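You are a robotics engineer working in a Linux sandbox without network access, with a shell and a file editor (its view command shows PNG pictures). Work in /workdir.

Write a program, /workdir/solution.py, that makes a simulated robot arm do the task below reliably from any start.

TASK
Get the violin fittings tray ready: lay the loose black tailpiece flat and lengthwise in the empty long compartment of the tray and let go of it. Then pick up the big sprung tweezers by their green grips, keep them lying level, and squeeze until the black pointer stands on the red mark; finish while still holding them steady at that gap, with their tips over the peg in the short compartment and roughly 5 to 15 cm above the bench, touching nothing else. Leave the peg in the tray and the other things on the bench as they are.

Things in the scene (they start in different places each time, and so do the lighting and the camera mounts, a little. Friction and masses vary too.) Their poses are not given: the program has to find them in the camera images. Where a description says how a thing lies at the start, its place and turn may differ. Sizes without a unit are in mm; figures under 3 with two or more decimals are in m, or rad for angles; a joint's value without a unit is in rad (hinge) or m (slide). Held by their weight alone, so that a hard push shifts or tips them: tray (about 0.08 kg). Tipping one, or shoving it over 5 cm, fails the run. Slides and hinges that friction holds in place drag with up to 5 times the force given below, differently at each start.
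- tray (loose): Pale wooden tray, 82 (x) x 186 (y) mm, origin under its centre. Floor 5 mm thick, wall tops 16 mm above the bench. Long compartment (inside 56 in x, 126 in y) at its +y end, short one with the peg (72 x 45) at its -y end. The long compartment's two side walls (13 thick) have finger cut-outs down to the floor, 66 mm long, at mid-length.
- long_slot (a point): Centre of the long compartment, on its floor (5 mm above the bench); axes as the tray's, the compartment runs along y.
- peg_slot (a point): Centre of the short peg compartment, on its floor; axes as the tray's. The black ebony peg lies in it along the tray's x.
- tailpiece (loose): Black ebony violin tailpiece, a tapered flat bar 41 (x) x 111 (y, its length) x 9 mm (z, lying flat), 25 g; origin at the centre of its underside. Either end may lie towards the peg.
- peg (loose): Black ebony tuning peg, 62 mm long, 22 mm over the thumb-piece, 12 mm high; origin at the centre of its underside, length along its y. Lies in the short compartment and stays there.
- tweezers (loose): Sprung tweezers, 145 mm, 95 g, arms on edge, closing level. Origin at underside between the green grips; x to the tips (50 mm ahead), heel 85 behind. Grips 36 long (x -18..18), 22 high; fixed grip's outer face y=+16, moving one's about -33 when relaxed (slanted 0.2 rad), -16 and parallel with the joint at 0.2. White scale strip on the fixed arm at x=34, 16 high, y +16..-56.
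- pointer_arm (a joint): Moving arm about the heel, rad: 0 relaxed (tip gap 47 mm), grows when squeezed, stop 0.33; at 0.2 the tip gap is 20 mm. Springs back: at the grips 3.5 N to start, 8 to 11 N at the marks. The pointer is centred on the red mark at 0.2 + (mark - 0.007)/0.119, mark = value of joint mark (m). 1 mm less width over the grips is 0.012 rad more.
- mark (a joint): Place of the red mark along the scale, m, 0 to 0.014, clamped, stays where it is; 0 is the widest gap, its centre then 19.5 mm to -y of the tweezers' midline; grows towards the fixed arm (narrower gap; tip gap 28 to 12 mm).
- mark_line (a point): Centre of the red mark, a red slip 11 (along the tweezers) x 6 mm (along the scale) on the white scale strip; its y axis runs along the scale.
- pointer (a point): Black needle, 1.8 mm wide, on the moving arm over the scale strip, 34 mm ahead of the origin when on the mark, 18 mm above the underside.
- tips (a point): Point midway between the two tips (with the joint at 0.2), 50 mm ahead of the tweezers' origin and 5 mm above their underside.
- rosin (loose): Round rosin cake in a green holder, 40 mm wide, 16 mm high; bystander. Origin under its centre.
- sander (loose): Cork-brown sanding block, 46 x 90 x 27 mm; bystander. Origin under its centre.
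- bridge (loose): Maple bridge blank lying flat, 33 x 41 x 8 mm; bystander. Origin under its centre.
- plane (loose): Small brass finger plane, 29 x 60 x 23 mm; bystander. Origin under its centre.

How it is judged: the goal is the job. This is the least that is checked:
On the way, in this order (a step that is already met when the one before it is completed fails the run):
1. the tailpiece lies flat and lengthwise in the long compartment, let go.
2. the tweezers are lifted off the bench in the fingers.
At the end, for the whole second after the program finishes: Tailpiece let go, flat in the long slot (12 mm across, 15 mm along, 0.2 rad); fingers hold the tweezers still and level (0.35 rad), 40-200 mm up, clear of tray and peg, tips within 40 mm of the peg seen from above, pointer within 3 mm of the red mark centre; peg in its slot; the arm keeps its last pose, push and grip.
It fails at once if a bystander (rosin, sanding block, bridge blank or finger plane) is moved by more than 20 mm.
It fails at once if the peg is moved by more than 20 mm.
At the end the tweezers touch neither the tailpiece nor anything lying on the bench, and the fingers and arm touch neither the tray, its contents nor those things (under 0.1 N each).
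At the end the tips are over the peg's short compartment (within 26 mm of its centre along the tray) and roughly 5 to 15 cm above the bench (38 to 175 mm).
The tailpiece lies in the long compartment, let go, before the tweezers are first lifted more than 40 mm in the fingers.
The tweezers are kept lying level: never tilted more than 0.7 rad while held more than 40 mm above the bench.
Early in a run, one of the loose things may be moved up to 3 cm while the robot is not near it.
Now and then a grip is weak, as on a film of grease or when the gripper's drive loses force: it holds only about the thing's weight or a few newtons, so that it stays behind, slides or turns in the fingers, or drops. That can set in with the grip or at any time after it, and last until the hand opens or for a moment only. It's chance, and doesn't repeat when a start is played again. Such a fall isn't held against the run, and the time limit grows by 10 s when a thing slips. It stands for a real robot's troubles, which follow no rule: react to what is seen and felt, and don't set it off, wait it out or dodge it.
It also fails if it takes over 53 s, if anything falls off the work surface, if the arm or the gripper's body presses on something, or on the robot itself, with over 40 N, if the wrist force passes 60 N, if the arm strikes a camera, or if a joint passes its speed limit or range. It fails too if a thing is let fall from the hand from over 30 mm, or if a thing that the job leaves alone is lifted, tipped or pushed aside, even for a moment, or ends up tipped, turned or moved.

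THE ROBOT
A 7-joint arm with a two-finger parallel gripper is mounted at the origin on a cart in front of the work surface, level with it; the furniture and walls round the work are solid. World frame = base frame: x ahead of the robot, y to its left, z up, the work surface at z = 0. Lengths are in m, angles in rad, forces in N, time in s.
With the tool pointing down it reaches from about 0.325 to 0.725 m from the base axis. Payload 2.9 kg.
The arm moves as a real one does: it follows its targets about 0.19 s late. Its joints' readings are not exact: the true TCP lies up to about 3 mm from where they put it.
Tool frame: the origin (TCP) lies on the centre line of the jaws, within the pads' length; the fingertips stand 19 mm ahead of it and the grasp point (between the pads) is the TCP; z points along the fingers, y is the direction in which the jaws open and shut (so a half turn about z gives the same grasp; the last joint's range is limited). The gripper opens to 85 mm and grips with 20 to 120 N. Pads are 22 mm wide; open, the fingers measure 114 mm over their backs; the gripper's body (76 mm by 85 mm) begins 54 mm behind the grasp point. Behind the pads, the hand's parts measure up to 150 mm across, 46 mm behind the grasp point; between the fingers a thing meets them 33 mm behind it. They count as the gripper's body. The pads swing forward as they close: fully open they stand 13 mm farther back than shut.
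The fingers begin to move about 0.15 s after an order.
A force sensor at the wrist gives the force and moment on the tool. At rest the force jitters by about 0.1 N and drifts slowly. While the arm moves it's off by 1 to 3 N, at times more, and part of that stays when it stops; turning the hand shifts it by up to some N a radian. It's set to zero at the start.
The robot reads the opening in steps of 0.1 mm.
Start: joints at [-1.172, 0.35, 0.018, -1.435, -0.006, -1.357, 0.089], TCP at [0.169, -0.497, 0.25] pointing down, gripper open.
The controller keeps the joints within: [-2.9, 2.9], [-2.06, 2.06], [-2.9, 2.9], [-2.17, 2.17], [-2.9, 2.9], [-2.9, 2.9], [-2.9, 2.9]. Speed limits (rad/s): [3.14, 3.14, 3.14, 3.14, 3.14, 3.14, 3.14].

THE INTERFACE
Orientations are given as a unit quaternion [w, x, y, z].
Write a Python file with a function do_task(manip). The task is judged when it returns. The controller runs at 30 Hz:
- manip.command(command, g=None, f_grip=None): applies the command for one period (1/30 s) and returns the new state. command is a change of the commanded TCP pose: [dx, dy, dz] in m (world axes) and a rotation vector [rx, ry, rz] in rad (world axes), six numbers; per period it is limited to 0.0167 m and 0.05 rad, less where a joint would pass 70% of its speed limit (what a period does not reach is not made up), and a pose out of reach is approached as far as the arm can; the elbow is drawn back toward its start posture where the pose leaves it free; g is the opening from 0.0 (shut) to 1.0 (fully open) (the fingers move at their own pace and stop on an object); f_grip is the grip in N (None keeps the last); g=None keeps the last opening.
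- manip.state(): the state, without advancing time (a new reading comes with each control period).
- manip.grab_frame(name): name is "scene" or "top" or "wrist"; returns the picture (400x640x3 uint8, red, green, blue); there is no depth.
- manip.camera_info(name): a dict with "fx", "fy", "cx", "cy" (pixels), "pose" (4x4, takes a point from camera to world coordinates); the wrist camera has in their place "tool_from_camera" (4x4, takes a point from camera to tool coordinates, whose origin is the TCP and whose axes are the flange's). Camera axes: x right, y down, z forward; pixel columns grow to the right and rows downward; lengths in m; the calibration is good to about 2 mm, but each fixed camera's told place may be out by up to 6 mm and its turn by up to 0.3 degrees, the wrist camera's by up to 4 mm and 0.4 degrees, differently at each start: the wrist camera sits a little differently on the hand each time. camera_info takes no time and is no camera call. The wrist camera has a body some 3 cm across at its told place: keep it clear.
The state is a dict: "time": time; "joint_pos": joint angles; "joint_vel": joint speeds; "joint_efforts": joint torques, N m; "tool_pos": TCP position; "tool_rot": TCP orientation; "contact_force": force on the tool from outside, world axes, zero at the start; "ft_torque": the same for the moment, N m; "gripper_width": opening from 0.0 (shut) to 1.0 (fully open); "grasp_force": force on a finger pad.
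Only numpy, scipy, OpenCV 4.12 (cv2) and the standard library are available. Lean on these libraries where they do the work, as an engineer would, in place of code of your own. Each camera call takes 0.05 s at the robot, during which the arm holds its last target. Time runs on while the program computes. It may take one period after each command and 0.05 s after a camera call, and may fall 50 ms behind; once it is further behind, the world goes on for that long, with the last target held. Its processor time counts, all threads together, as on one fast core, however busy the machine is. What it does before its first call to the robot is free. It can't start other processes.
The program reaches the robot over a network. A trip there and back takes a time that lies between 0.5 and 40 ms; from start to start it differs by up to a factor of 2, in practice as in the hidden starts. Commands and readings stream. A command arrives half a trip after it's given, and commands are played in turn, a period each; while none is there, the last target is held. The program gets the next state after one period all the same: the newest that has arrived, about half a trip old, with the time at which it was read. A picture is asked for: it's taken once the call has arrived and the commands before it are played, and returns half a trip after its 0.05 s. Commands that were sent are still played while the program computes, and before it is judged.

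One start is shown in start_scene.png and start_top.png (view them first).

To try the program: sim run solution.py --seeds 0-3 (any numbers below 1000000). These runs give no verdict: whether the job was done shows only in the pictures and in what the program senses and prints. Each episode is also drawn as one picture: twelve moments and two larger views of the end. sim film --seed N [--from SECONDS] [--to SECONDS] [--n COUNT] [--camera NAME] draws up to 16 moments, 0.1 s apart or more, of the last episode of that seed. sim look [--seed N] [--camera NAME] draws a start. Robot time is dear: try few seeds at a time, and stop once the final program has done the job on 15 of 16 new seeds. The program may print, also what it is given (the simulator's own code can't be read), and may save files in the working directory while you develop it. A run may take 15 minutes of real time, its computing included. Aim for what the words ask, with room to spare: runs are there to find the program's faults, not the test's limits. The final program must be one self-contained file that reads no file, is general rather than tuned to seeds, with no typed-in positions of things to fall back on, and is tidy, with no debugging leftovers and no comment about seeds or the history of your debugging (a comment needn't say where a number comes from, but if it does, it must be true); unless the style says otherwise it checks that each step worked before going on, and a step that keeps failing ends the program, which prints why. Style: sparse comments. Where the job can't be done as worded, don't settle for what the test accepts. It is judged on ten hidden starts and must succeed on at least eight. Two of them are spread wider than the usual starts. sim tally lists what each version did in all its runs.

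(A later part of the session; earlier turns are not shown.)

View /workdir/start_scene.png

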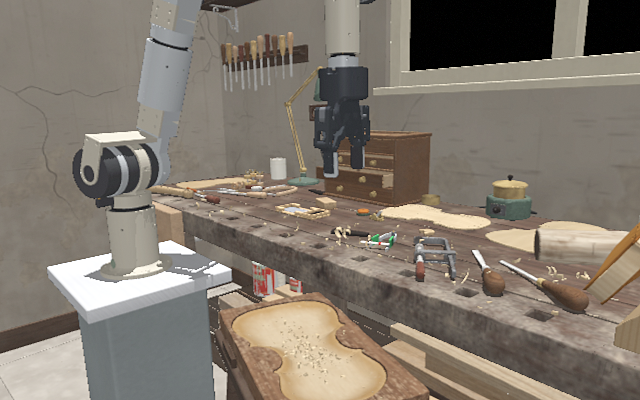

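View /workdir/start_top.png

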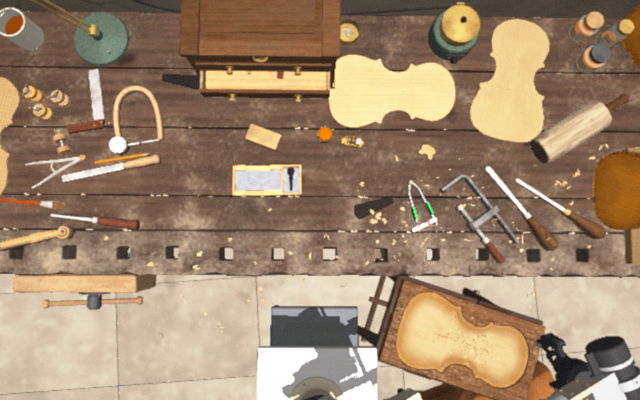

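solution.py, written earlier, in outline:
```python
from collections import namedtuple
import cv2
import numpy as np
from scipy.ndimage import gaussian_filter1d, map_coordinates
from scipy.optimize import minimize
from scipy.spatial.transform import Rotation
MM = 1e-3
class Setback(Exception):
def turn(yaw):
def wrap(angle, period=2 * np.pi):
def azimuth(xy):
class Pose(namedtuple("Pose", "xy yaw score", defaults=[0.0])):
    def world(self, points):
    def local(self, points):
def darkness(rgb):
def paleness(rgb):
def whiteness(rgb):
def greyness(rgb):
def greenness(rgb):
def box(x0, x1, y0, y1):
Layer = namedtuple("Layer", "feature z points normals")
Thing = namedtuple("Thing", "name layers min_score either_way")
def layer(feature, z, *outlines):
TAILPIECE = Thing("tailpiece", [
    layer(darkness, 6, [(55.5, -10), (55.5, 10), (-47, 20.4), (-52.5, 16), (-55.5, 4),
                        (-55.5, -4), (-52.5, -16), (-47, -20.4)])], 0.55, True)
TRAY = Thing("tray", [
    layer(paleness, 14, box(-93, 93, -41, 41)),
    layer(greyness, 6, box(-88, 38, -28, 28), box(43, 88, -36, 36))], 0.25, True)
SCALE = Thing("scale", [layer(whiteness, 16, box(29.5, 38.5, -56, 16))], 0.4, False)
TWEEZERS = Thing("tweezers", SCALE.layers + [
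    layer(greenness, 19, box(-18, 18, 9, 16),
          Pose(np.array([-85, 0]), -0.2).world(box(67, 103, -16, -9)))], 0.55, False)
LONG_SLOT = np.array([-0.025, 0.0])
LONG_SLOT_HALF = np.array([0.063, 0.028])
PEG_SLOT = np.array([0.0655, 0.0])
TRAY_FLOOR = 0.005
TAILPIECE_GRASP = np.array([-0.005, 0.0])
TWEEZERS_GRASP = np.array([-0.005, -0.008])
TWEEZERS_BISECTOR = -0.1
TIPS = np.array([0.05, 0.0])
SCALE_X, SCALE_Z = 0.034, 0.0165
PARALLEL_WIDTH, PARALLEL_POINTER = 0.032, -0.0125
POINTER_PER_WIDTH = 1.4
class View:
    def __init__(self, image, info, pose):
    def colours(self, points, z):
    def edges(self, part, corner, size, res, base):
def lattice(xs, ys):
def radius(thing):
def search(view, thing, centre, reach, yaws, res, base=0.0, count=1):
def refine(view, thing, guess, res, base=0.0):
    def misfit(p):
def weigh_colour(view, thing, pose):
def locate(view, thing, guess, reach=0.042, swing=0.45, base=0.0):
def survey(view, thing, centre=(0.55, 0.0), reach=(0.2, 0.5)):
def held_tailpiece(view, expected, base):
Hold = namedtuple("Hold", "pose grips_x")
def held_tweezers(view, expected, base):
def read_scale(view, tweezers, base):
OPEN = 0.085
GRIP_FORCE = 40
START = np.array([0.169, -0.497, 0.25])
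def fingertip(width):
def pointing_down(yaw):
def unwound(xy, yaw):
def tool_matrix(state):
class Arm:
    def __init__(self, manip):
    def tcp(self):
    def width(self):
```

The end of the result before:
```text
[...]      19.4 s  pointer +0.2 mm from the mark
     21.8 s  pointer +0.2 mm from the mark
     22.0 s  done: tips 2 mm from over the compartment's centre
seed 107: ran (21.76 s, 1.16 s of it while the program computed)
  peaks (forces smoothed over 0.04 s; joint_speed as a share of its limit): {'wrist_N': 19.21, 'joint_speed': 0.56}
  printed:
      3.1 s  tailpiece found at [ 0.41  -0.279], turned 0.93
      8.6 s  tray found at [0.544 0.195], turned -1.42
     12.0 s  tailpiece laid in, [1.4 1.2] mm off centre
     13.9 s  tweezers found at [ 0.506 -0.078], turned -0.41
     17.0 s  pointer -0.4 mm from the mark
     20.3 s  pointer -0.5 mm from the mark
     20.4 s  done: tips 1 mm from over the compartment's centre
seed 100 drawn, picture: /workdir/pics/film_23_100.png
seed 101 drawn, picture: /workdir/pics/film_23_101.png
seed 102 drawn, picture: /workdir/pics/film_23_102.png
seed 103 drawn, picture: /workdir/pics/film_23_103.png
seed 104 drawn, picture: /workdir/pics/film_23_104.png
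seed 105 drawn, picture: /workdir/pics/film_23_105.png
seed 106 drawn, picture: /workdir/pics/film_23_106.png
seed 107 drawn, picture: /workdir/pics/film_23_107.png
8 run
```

```bash
cd /workdir; cat > ends.py <<'E'
import sys,glob,cv2,numpy as np,os
I=[]
for s in sys.argv[1:]:
    f=max(glob.glob('pics/film_*_%s.png'%s),key=os.path.getmtime);im=cv2.imread(f)[675:]
    I.append(cv2.putText(np.hstack([im[:380,150:470],cv2.resize(im[110:300,690:1010],None,fx=2,fy=2)]),s,(5,25),0,.8,(0,255,255),2))
cv2.imwrite('d/a.png',np.vstack([np.hstack(I[i:i+2]) for i in range(0,len(I),2)]))
E
python3 ends.py $(seq 100 107)
```

View /workdir/d/a.png

```bash
cd /workdir; sed -n '/^# -* the job/,$p' solution.py
```

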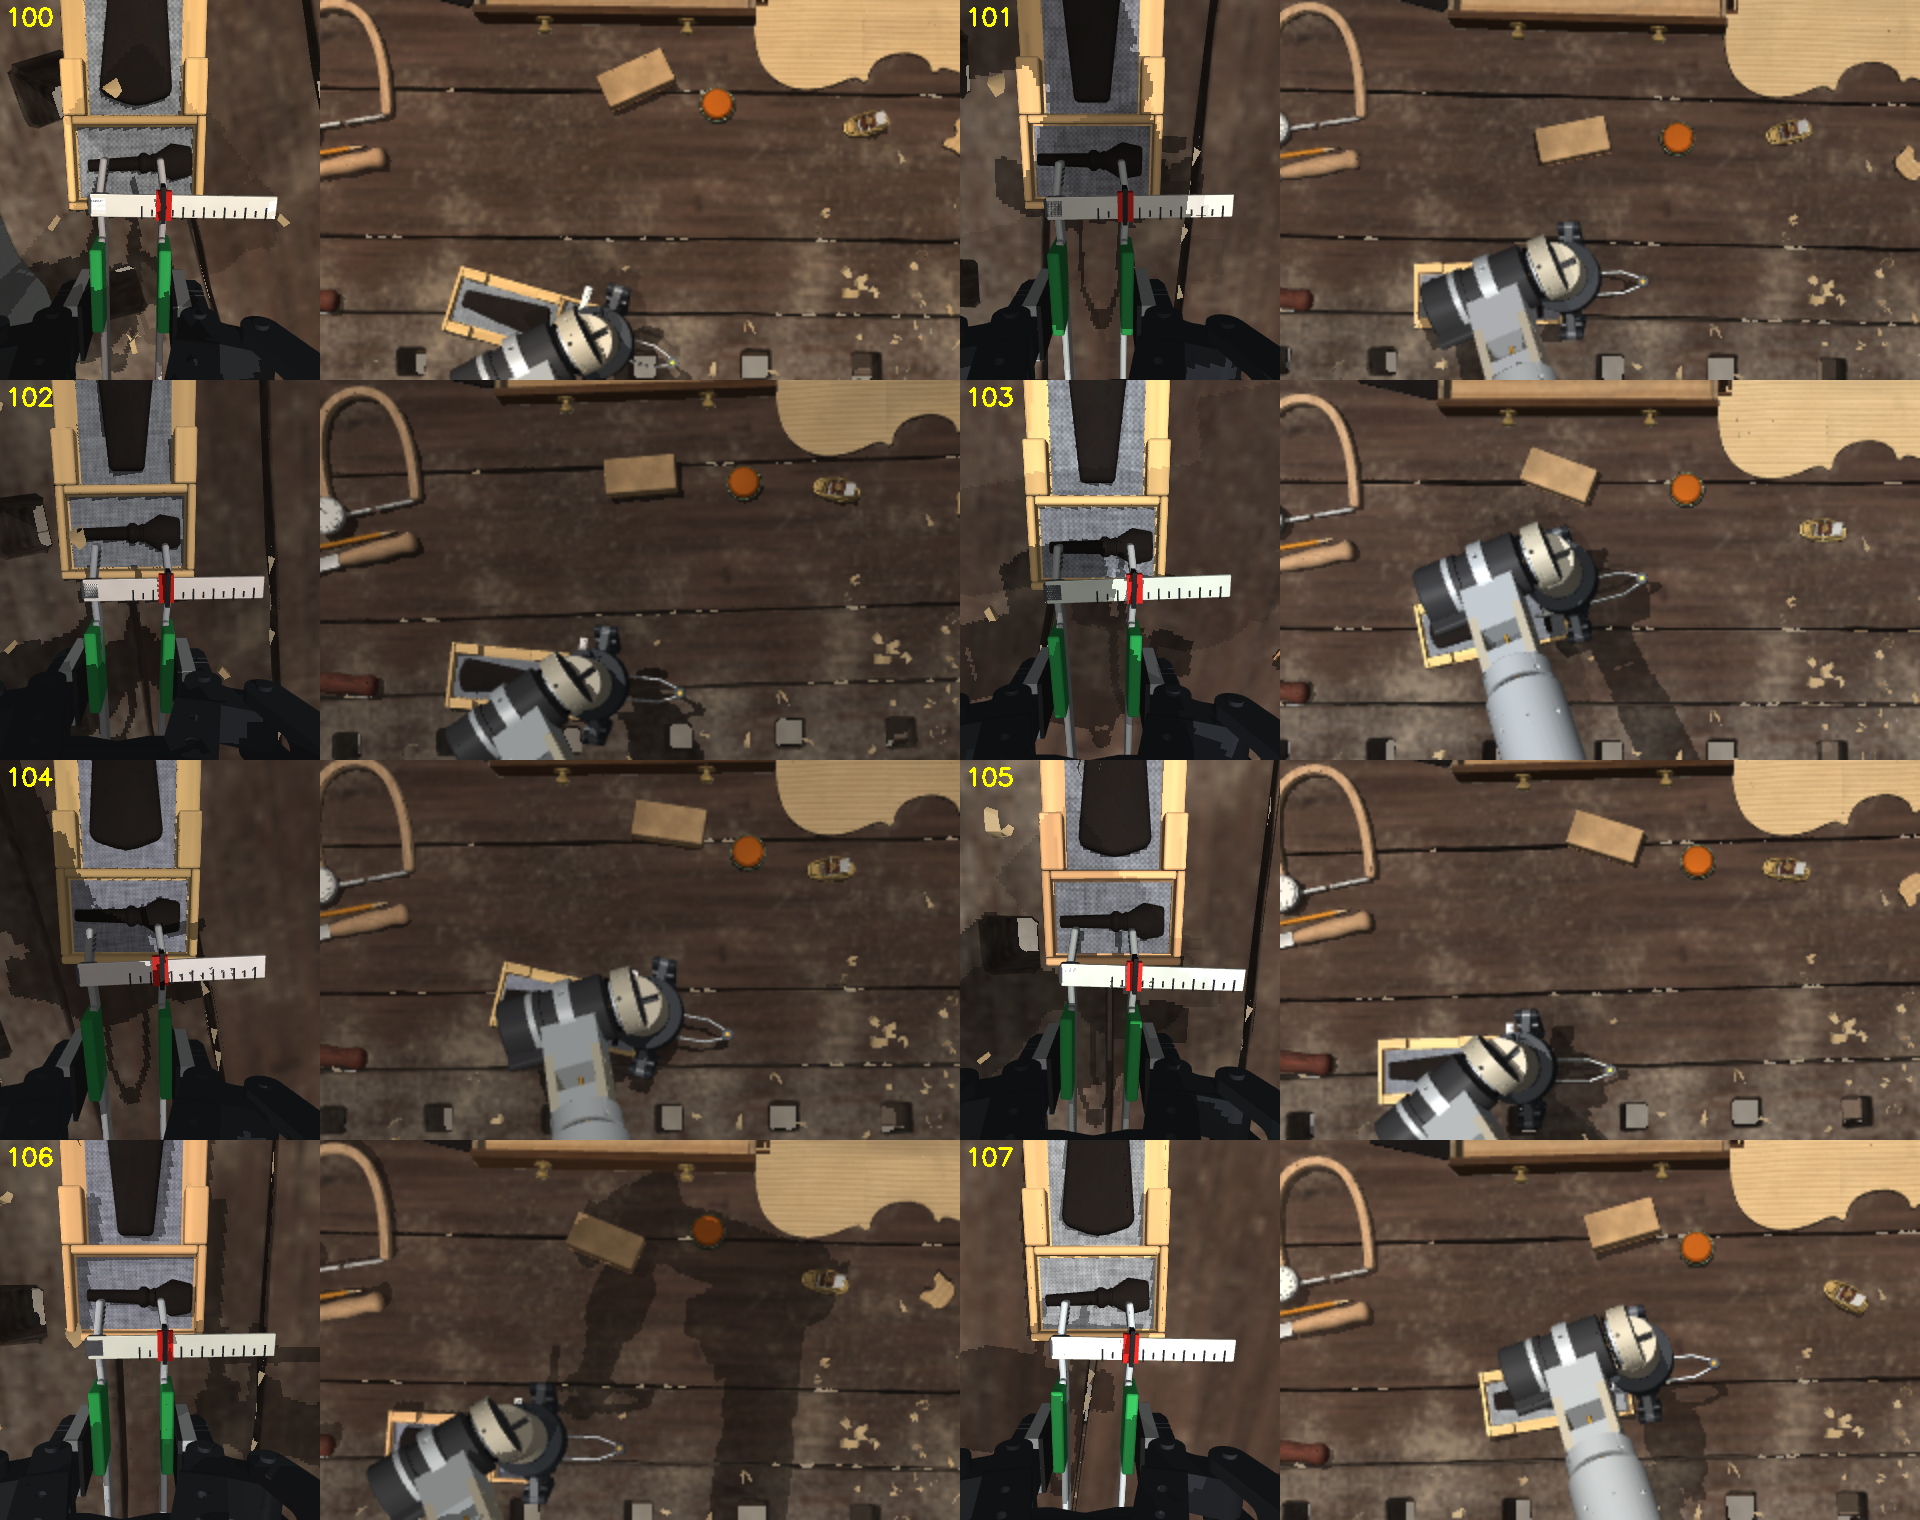

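```text
# ---------------------------------------------------------------- the job

HOVER = 0.105
CARRY = 0.09
TAILPIECE_OPENING = 0.054
TWEEZERS_OPENING = 0.07
ATTEMPTS = 4

Grasp = namedtuple("Grasp", "xy z yaw")


class Job:
    def __init__(self, manip):
        self.arm = Arm(manip)
        self.bench = 0.0
        self.grasp = None
        view = self.arm.look("top")
        self.places = {thing.name: next(iter(survey(view, thing)), None) for thing in (TAILPIECE, TRAY, TWEEZERS)}

    def say(self, text):
        print(f"{self.arm.state['time']:5.1f} s  {text}")

    def attempt(self, step, thing):
        for _ in range(ATTEMPTS):
            try:
                step()
                return True
            except Setback as trouble:
                self.say(f"{thing.name}: {trouble}")
                self.recover(thing)
        self.say(f"giving up: the step with the {thing.name} keeps failing")
        return False

    def recover(self, thing):
        """Put back what is still in the fingers, or note where it fell."""
        arm, grasp = self.arm, self.grasp
        self.grasp = None
        if grasp is not None:
            arm.guard = arm.loaded
            try:
                arm.wait(6)
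                if np.linalg.norm(arm.target[:2] - grasp.xy) > 0.01:
                    arm.move(z=0.115, speed=0.2)
                    arm.move(grasp.xy, yaw=grasp.yaw)
                    arm.settle(0.03)
                arm.lower(grasp.z, 8, grasp.z + 0.005)
            except Setback:
                was = self.places[thing.name]
                self.places[thing.name] = Pose(arm.pose.xy, was.yaw + arm.pose.yaw - grasp.yaw)
            arm.grip(TWEEZERS_OPENING if thing is TWEEZERS else TAILPIECE_OPENING)
        arm.move(z=HOVER)

    def guesses(self, thing):
        """Where the thing was last seen, then what the wrist sees round there, then the view from above."""
        arm = self.arm
        if self.places[thing.name] is not None:
            yield self.places[thing.name]
            arm.move(z=0.2)
            arm.settle()
            yield from survey(arm.look(), thing, arm.tcp[:2], 0.15)[:1]
        side = -1.0 if azimuth(arm.target) < 0.3 else 1.0
        arm.move(z=0.15)
        arm.move(turn(side) @ (0.42, 0), 0.25, side + np.clip(arm.yaw - side, -2, 2))
        arm.settle()
        yield from survey(arm.look("top"), thing)[:2]

    def facing(self, thing, pose):
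        """Hand yaw along the thing; where either end will do, the one that needs the least turning."""
        if not thing.either_way:
            return unwound(pose.xy, pose.yaw)
        yaws = [unwound(pose.xy, pose.yaw + flip) for flip in (0, np.pi)]
        return min(yaws, key=lambda y: abs(y - self.arm.yaw) + 10 * max(0, abs(y - azimuth(pose.xy)) - 2.3))

    def find(self, thing, stand_back, z=HOVER):
        """Hover over a thing and measure its pose with the wrist camera."""
        arm = self.arm
        for guess in self.guesses(thing):
            for _ in range(3):
                yaw = self.facing(thing, guess)
                arm.move(guess.xy - turn(yaw) @ (stand_back, 0), z, yaw)
                arm.settle()
                view = arm.look()
                pose = locate(view, thing, guess)
                if pose.score < thing.min_score:
                    # A thing that has fallen may lie propped up on another.
                    pose = locate(view, thing, guess, base=0.011)
                if pose.score < thing.min_score:
                    break
                if np.linalg.norm(pose.xy - guess.xy) < 0.022 and abs(wrap(pose.yaw - guess.yaw, np.pi)) < 0.25:
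                    self.places[thing.name] = pose
                    self.say(f"{thing.name} found at {pose.xy.round(3)}, turned {wrap(pose.yaw):.2f}")
                    return pose, view
                guess = pose
        raise Setback(f"the {thing.name} is not found")

    def pick_tailpiece(self):
        """Returns the tailpiece's pose in the hand and the TCP's height above its underside."""
        arm = self.arm
        arm.step(width=TAILPIECE_OPENING)
        pose, _ = self.find(TAILPIECE, 0.02)
        xy, yaw = pose.world(TAILPIECE_GRASP), arm.yaw + wrap(pose.yaw - arm.yaw, np.pi)
        tray = self.places[TRAY.name]
        on_tray = tray is not None and (abs(tray.local(xy)) < (0.11, 0.06)).all()
        reach = fingertip(arm.width)
        arm.align(xy, reach + (0.03 if on_tray else 0.018), yaw)
        if not arm.lower(reach - 0.008, 3, reach + (0.02 if on_tray else 0.007)):
            raise Setback("the bench is not felt")
        ground = arm.tcp[2] - reach
        if not on_tray:
            if ground > 0.006:
                raise Setback("a finger landed on something")
            self.bench = ground
        gap = 0.002
        height = fingertip(0.032) + gap
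        self.grasp = Grasp(xy, ground + height, yaw)
        arm.ease_off()
        arm.close_in(0.032, ground + gap)
        arm.grip(0.0)
        hand = arm.pose
        if not 0.025 < arm.width < 0.039 or arm.state["grasp_force"] < 15:
            raise Setback(f"poor grip, {arm.width / MM:.0f} mm and {arm.state['grasp_force']:.0f} N")
        arm.hold()
        arm.move(z=0.07, speed=0.2)
        return Pose(hand.local(pose.xy), pose.yaw - hand.yaw), height

    def place_tailpiece(self):
        arm = self.arm
        expected, height = self.pick_tailpiece()
        seated = self.bench + TRAY_FLOOR + height
        for _ in range(2):
            tray, _ = self.find(TRAY, 0.035, 0.125)
            held = held_tailpiece(arm.look_in_hand(), expected, -height)
            yaw = arm.yaw + wrap(tray.yaw - held.yaw - arm.yaw, np.pi)
            arm.align(tray.world(LONG_SLOT) - turn(yaw) @ held.xy, seated + 0.02, yaw)
            arm.lower(seated - 0.005, 6, seated + 0.006)
            if arm.tcp[2] < seated + 0.006:
                break
            self.say(f"stopped {(arm.tcp[2] - seated) / MM:.0f} mm above the tray's floor")
            arm.move(z=0.07, speed=0.2)
        else:
            raise Setback("it does not go into the compartment")
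        arm.grip(arm.width + 0.015)
        self.grasp = None
        self.check_tailpiece(tray)

    def check_tailpiece(self, tray):
        arm = self.arm
        arm.move(z=0.055, speed=0.2)
        arm.step(width=TWEEZERS_OPENING)
        arm.move(tray.xy - turn(arm.yaw) @ (0.025, 0), HOVER)
        arm.settle(0.02)
        view = arm.look()
        tray = self.places[TRAY.name] = locate(view, TRAY, tray, 0.015, 0.15)
        slot = Pose(tray.world(LONG_SLOT), tray.yaw)
        piece = self.places[TAILPIECE.name] = locate(view, TAILPIECE, slot, 0.03, 0.3, TRAY_FLOOR)
        outline = slot.local(piece.world(TAILPIECE.layers[0].points))
        if piece.score < TAILPIECE.min_score or (abs(outline) > LONG_SLOT_HALF + 2.5 * MM).any():
            raise Setback("it does not lie in the compartment")
        self.say(f"tailpiece laid in, {(slot.local(piece.xy) / MM).round(1)} mm off centre")

    def squeeze_to_mark(self, base, first, tolerance):
        """Check that the tweezers sit as they first did and trim the gap; returns their pose in the hand."""
        arm = self.arm
        for _ in range(5):
            view = arm.look_in_hand()
            now = held_tweezers(view, first.pose, base)
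            shift = max(abs(now.pose.xy[0] - first.pose.xy[0]), abs(now.grips_x - first.grips_x).min())
            if shift > 3 * MM:
                raise Setback(f"they shifted {shift / MM:.1f} mm in the fingers")
            mark, pointer = read_scale(view, now.pose, base)
            if mark is None or pointer is None:
                raise Setback("the scale cannot be read")
            if abs(pointer - mark) < tolerance:
                self.say(f"pointer {(pointer - mark) / MM:+.1f} mm from the mark")
                return now.pose
            arm.grip(arm.ordered_width + np.clip((pointer - mark) / POINTER_PER_WIDTH, -0.004, 0.004))
            arm.hold()
        raise Setback("the pointer does not come to the mark")

    def pick_tweezers(self):
        """Returns how they sit in the hand and the TCP's height above their underside."""
        arm = self.arm
        arm.step(width=TWEEZERS_OPENING)
        pose, view = self.find(TWEEZERS, 0.01)
        mark, _ = read_scale(view, pose, self.bench)
        width = PARALLEL_WIDTH
        if mark is not None:
            width -= np.clip(mark - PARALLEL_POINTER, -0.007, 0.007) / POINTER_PER_WIDTH
        xy, yaw = pose.world(TWEEZERS_GRASP), arm.yaw + wrap(pose.yaw + TWEEZERS_BISECTOR - arm.yaw)
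        gap = 0.004
        height = fingertip(width) + gap
        floor = self.bench + gap + fingertip(arm.width)
        arm.align(xy, floor + 0.026, yaw)
        if arm.lower(floor, 4, floor + 0.004):
            raise Setback("a finger landed on something")
        self.grasp = Grasp(xy, self.bench + height, yaw)
        arm.close_in(width, self.bench + gap)
        arm.grip(width)
        if abs(arm.width - width) > 2.5 * MM or arm.state["grasp_force"] < 4:
            raise Setback(f"poor grip, {arm.width / MM:.0f} mm and {arm.state['grasp_force']:.0f} N")
        arm.hold()
        return held_tweezers(arm.look_in_hand(), Pose(np.array([-TWEEZERS_GRASP[0], 0.0]), 0.0), -height), height

    def present_tweezers(self):
        arm = self.arm
        first, height = self.pick_tweezers()

        # A first look while they are still low, before they are carried anywhere.
        arm.move(z=self.grasp.z + 0.022, speed=0.1)
        arm.wait(6)
        held = self.squeeze_to_mark(-height, first, 0.8 * MM)

        # Coming from beyond the tray's end keeps the tweezers' weight over the bare bench.
        tray = self.places[TRAY.name]
        yaw = unwound(tray.xy, tray.yaw + np.pi)
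        arm.move(z=self.bench + CARRY, speed=0.2)
        arm.move(tray.world(PEG_SLOT) - turn(yaw) @ held.world(TIPS), yaw=yaw, speed=0.3)
        for _ in range(3):
            arm.settle(0.006)
            seen = locate(arm.look(), TRAY, tray, 0.02, 0.15)
            tray = seen if seen.score > TRAY.min_score else tray
            miss = tray.world(PEG_SLOT) - arm.pose.world(held.world(TIPS))
            if np.linalg.norm(miss) < 0.008:
                break
            arm.move(arm.target[:2] + miss, self.bench + CARRY, speed=0.1)
        else:
            raise Setback("the tips do not come over the peg")
        self.squeeze_to_mark(-height, first, 1.2 * MM)
        arm.wait(3)
        self.say(f"done: tips {np.linalg.norm(miss) / MM:.0f} mm from over the compartment's centre")


def do_task(manip):
    job = Job(manip)
    if job.attempt(job.place_tailpiece, TAILPIECE):
        job.attempt(job.present_tweezers, TWEEZERS)
```

```bash
cd /workdir; python3 - <<'E'
s=open('solution.py').read()
a='''        if arm.lower(floor, 4, floor + 0.004):
            raise Setback("a finger landed on something")
'''
b='''        if arm.lower(floor, 4, floor + 0.004):
            if arm.tcp[2] > floor + 0.004:
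                raise Setback("a finger landed on something")
            self.bench = arm.tcp[2] - fingertip(arm.width)
            arm.ease_off()
'''
assert a in s
open('solution.py','w').write(s.replace(a,b))
E
cat > inj2.py <<'E'


_ht, _sq, _pt, _n = held_tailpiece, Job.squeeze_to_mark, Job.present_tweezers, {'a': 0, 'b': 0, 'c': 0}
def held_tailpiece(*a):
    _n['a'] += 1
    if _n['a'] == 1: raise Setback('forced')
    return _ht(*a)
def sq(self, *a):
    _n['b'] += 1
    if _n['b'] == 2: raise Setback('forced')
    return _sq(self, *a)
def pt(self):
    _n['c'] += 1
    if _n['c'] == 1: self.places['tweezers'] = None; self.bench -= .005
    return _pt(self)
Job.squeeze_to_mark, Job.present_tweezers = sq, pt
E
cat solution.py inj2.py rec.py > dev.py; sim run dev.py --seeds 18
```

```text
seed 18: ran (47.11 s, 1.69 s of it while the program computed)
  peaks (forces smoothed over 0.04 s; joint_speed as a share of its limit): {'wrist_N': 22.17, 'joint_speed': 0.28}
  printed:
      3.4 s  tailpiece found at [ 0.422 -0.066], turned 2.98
      8.5 s  tray found at [0.573 0.211], turned -1.81
      8.5 s  tailpiece: forced
     14.5 s  tailpiece found at [ 0.422 -0.067], turned 2.96
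     19.7 s  tray found at [0.573 0.21 ], turned -1.81
     23.4 s  tailpiece laid in, [-0.3  0.2] mm off centre
     28.7 s  tweezers found at [ 0.628 -0.114], turned 1.27
     32.6 s  pointer +0.3 mm from the mark
     34.7 s  tweezers: forced
     40.6 s  tweezers found at [ 0.628 -0.114], turned 1.29
     43.6 s  pointer -0.8 mm from the mark
     45.6 s  pointer -1.0 mm from the mark
     45.8 s  done: tips 3 mm from over the compartment's centre
    tag 4640
seed 18 drawn, picture: /workdir/pics/film_24_18.png
1 run
```

```bash
cd /workdir; python3 -m pyflakes solution.py 2>&1 | head; sim run solution.py --seeds 5000-5007 | grep -v drawn; python3 ends.py $(seq 5000 5007)
```

View /workdir/d/a.png

```text
seed 5000: ran (23.57 s, 1.02 s of it while the program computed)
  peaks (forces smoothed over 0.04 s; joint_speed as a share of its limit): {'wrist_N': 11.71, 'joint_speed': 0.37}
  printed:
      4.0 s  tailpiece found at [0.598 0.021], turned -2.32
      8.9 s  tray found at [0.532 0.264], turned -1.86
     12.1 s  tailpiece laid in, [2.1 2.2] mm off centre
     14.6 s  tweezers found at [ 0.452 -0.288], turned -1.49
     18.1 s  pointer -0.1 mm from the mark
     22.1 s  pointer +0.1 mm from the mark
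     22.3 s  done: tips 4 mm from over the compartment's centre
seed 5001: ran (22.6 s, 1.12 s of it while the program computed)
  peaks (forces smoothed over 0.04 s; joint_speed as a share of its limit): {'wrist_N': 14.89, 'joint_speed': 0.46}
  printed:
      3.3 s  tailpiece found at [ 0.48  -0.259], turned 2.90
      8.9 s  tray found at [0.602 0.182], turned -1.52
     12.2 s  tailpiece laid in, [0.4 1.6] mm off centre
     13.8 s  tweezers found at [ 0.522 -0.046], turned -2.22
     16.9 s  pointer -0.5 mm from the mark
     21.1 s  pointer -0.7 mm from the mark
     21.3 s  done: tips 4 mm from over the compartment's centre
seed 5002: ran (20.78 s, 1.17 s of it while the program computed)
  peaks (forces smoothed over 0.04 s; joint_speed as a share of its limit): {'wrist_N': 11.45, 'joint_speed': 0.25}
  printed:
      4.0 s  tailpiece found at [ 0.548 -0.158], turned -2.89
      9.3 s  tray found at [0.496 0.228], turned -1.76
     12.9 s  tailpiece laid in, [ 0.7 -0.9] mm off centre
     14.2 s  tweezers found at [0.561 0.062], turned 1.08
     17.6 s  pointer +0.0 mm from the mark
     19.3 s  pointer +0.0 mm from the mark
     19.5 s  done: tips 3 mm from over the compartment's centre
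seed 5003: ran (25.41 s, 1.11 s of it while the program computed)
  peaks (forces smoothed over 0.04 s; joint_speed as a share of its limit): {'wrist_N': 14.41, 'joint_speed': 0.33}
  printed:
      5.5 s  tailpiece found at [0.566 0.024], turned 0.33
     10.4 s  tray found at [0.628 0.257], turned -1.69
     14.2 s  tailpiece laid in, [-1.6 -0.5] mm off centre
     16.8 s  tweezers found at [ 0.502 -0.167], turned -1.06
     20.3 s  pointer -0.1 mm from the mark
     23.9 s  pointer +0.1 mm from the mark
     24.1 s  done: tips 0 mm from over the compartment's centre
seed 5004: ran (22.41 s, 1.12 s of it while the program computed)
  peaks (forces smoothed over 0.04 s; joint_speed as a share of its limit): {'wrist_N': 19.06, 'joint_speed': 0.49}
  printed:
      3.5 s  tailpiece found at [ 0.463 -0.191], turned 2.68
      8.8 s  tray found at [0.402 0.201], turned -1.48
     12.3 s  tailpiece laid in, [1.  0.4] mm off centre
     14.0 s  tweezers found at [ 0.522 -0.023], turned -1.04
     17.4 s  pointer +0.2 mm from the mark
     20.9 s  pointer +0.3 mm from the mark
     21.1 s  done: tips 2 mm from over the compartment's centre
seed 5005: ran (22.74 s, 1.02 s of it while the program computed)
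  peaks (forces smoothed over 0.04 s; joint_speed as a share of its limit): {'wrist_N': 17.36, 'joint_speed': 0.35}
  printed:
      3.8 s  tailpiece found at [ 0.563 -0.031], turned -2.07
      9.0 s  tray found at [0.415 0.294], turned -1.52
     12.2 s  tailpiece laid in, [1.5 1.1] mm off centre
     14.5 s  tweezers found at [ 0.456 -0.166], turned -1.03
     17.6 s  pointer +0.0 mm from the mark
     21.3 s  pointer +0.0 mm from the mark
     21.4 s  done: tips 5 mm from over the compartment's centre
seed 5006: ran (22.96 s, 0.97 s of it while the program computed)
  peaks (forces smoothed over 0.04 s; joint_speed as a share of its limit): {'wrist_N': 14.8, 'joint_speed': 0.56}
  printed:
      3.6 s  tailpiece found at [ 0.63  -0.147], turned 1.10
      9.1 s  tray found at [0.492 0.149], turned -1.59
     12.4 s  tailpiece laid in, [0.1 0.9] mm off centre
     14.2 s  tweezers found at [ 0.502 -0.037], turned -0.24
     17.2 s  pointer -0.8 mm from the mark
     21.5 s  pointer -0.8 mm from the mark
     21.6 s  done: tips 3 mm from over the compartment's centre
seed 5007: ran (22.21 s, 1.1 s of it while the program computed)
  peaks (forces smoothed over 0.04 s; joint_speed as a share of its limit): {'wrist_N': 15.05, 'joint_speed': 0.27}
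  printed:
      4.4 s  tailpiece found at [0.562 0.086], turned 0.88
      8.7 s  tray found at [0.557 0.287], turned -1.53
     12.4 s  tailpiece laid in, [ 0.1 -1.7] mm off centre
     14.7 s  tweezers found at [ 0.517 -0.237], turned 1.99
     18.0 s  pointer +0.4 mm from the mark
     20.7 s  pointer +0.6 mm from the mark
     20.9 s  done: tips 1 mm from over the compartment's centre
8 run
```

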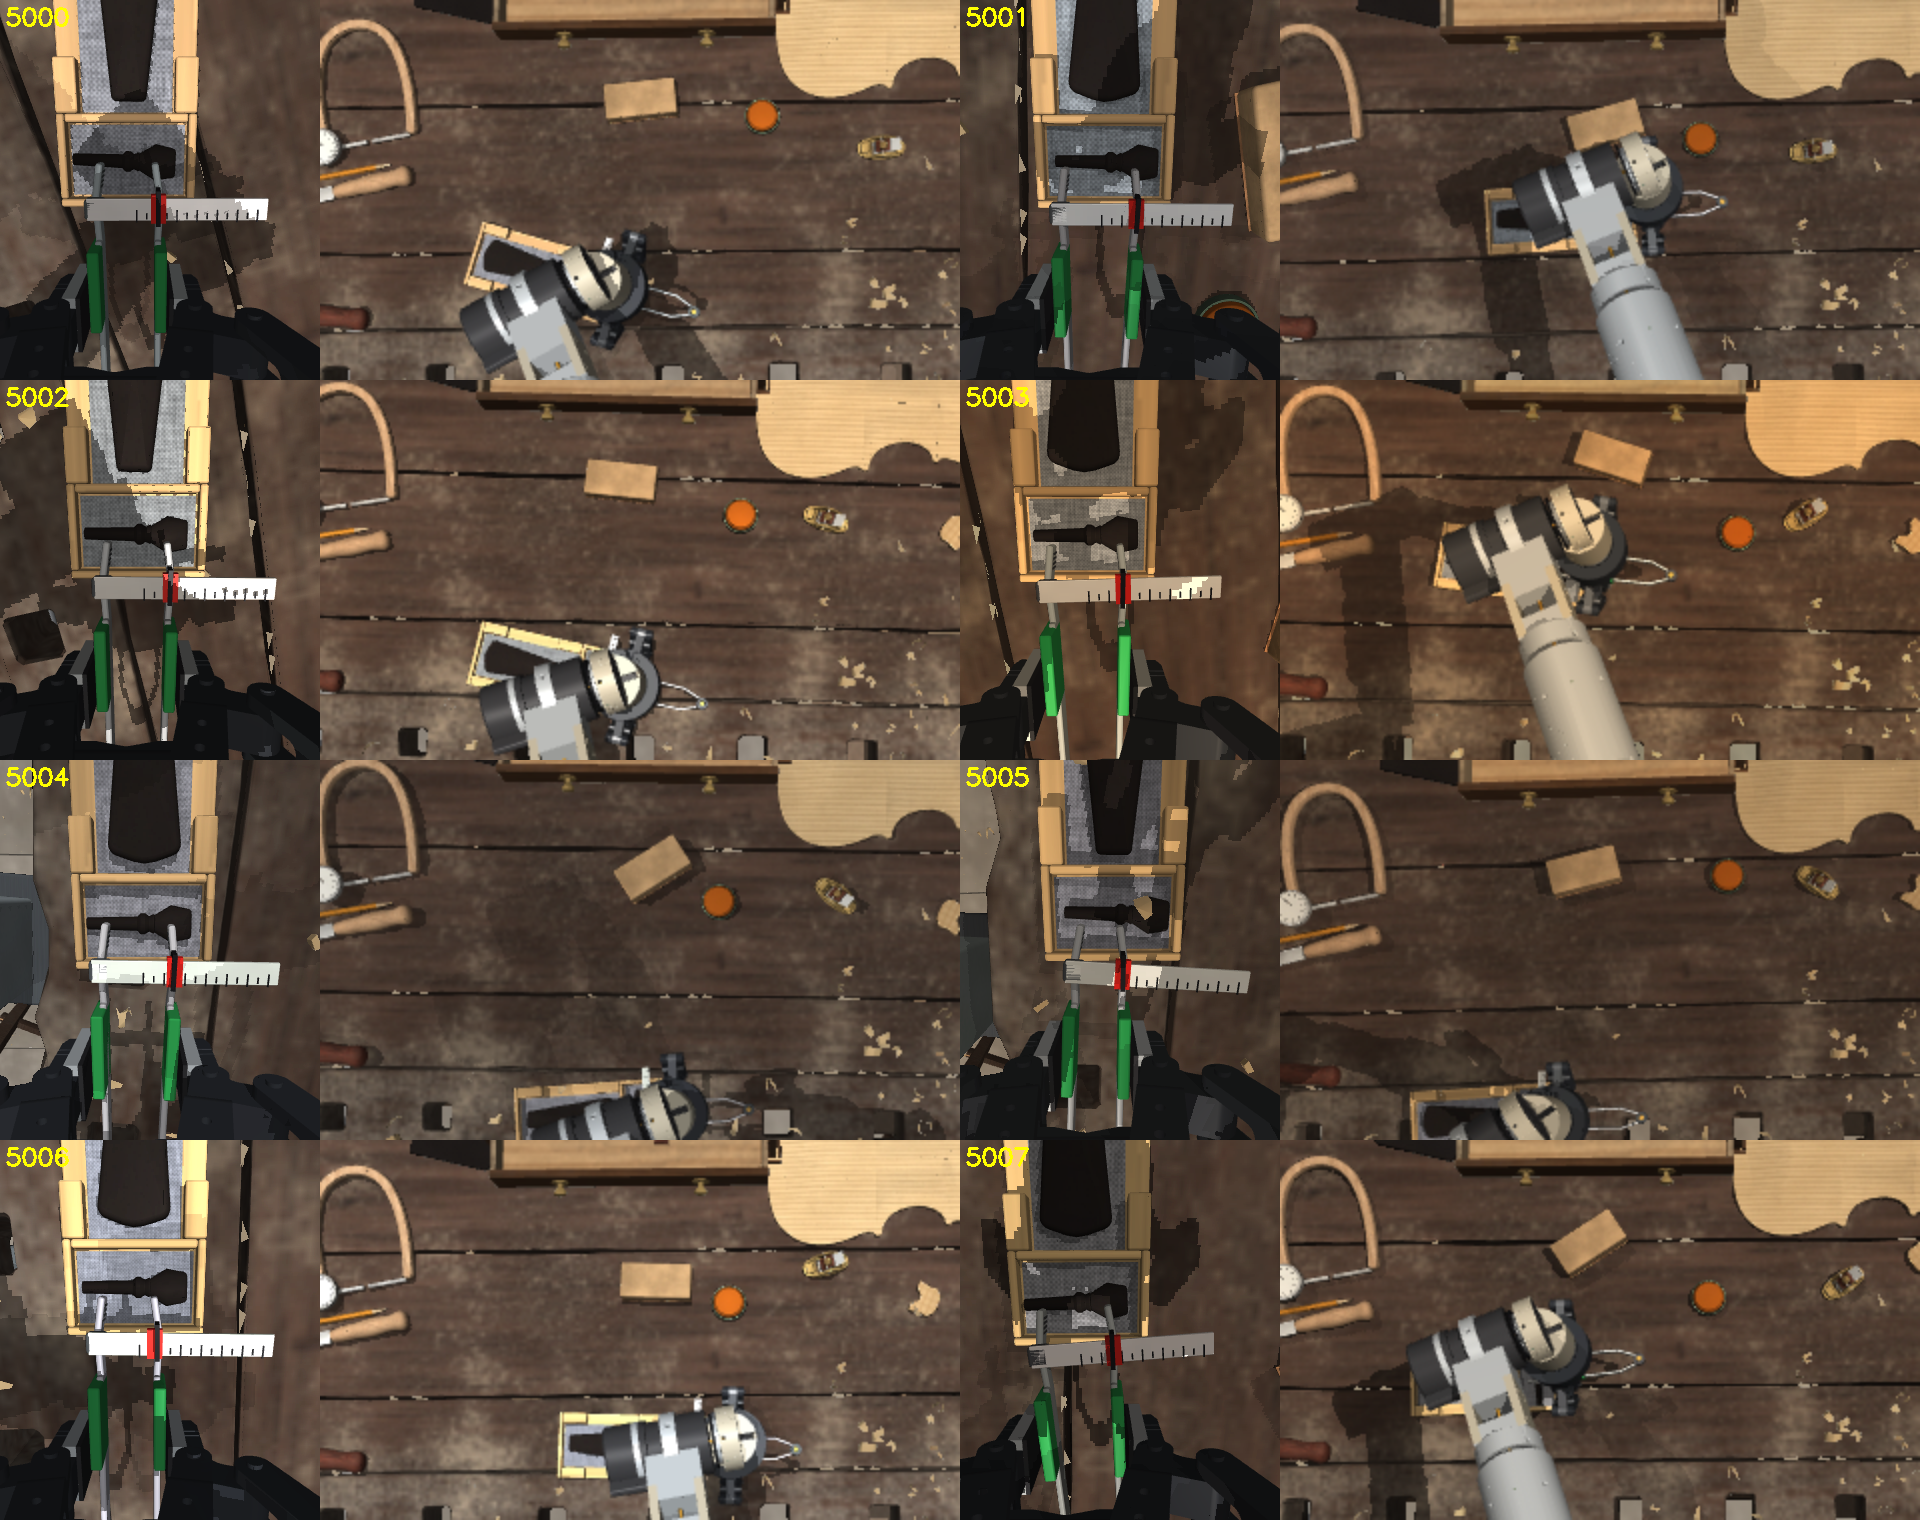

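```bash
cd /workdir; sim look --seed 5003 --camera top >/dev/null; cat > tv3.py <<'E'
import pickle
from solution import *
D=pickle.load(open('d/q0.pkl','rb'))
def sv(im): return survey(View(im,D['top_i'],D['top_i']['pose']),TAILPIECE)
rd=lambda i:cv2.imread('pics/look_%d.png'%i)[:,:,::-1].copy()
im=rd(5003);print([(round(float(p.score),2),*p.xy.round(2).tolist()) for p in sv(im)],np.median(im[120:260,150:450].reshape(-1,3),0),np.median(rd(3)[120:260,150:450].reshape(-1,3),0))
for gain in ((1.1,.97,.78),(1.15,.95,.65),(.85,1,1.2),(.55,.55,.55),(1.5,1.5,1.5)):
    bad=[]
    for i in range(1,41):
        im=rd(i);t=sv(im)[0];c=sv(np.clip(im*np.array(gain),0,255).astype(np.uint8))
        if not c or np.linalg.norm(c[0].xy-t.xy)>.02: bad.append((i,[k for k,p in enumerate(c) if np.linalg.norm(p.xy-t.xy)<.02]))
    print(gain,bad)
E
python3 tv3.py
```

```text
[ WARN:0@0.277] global loadsave.cpp:275 findDecoder imread_('pics/look_5003.png'): can't open/read file: check file path/integrity
Traceback (most recent call last):
  File "/workdir/tv3.py", line 6, in <module>
    im=rd(5003);print([(round(float(p.score),2),*p.xy.round(2).tolist()) for p in sv(im)],np.median(im[120:260,150:450].reshape(-1,3),0),np.median(rd(3)[120:260,150:450].reshape(-1,3),0))
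  File "/workdir/tv3.py", line 5, in <lambda>
    rd=lambda i:cv2.imread('pics/look_%d.png'%i)[:,:,::-1].copy()
                ~~~~~~~~~~~~~~~~~~~~~~~~~~~~~~~~^^^^^^^^^^
TypeError: 'NoneType' object is not subscriptable
```

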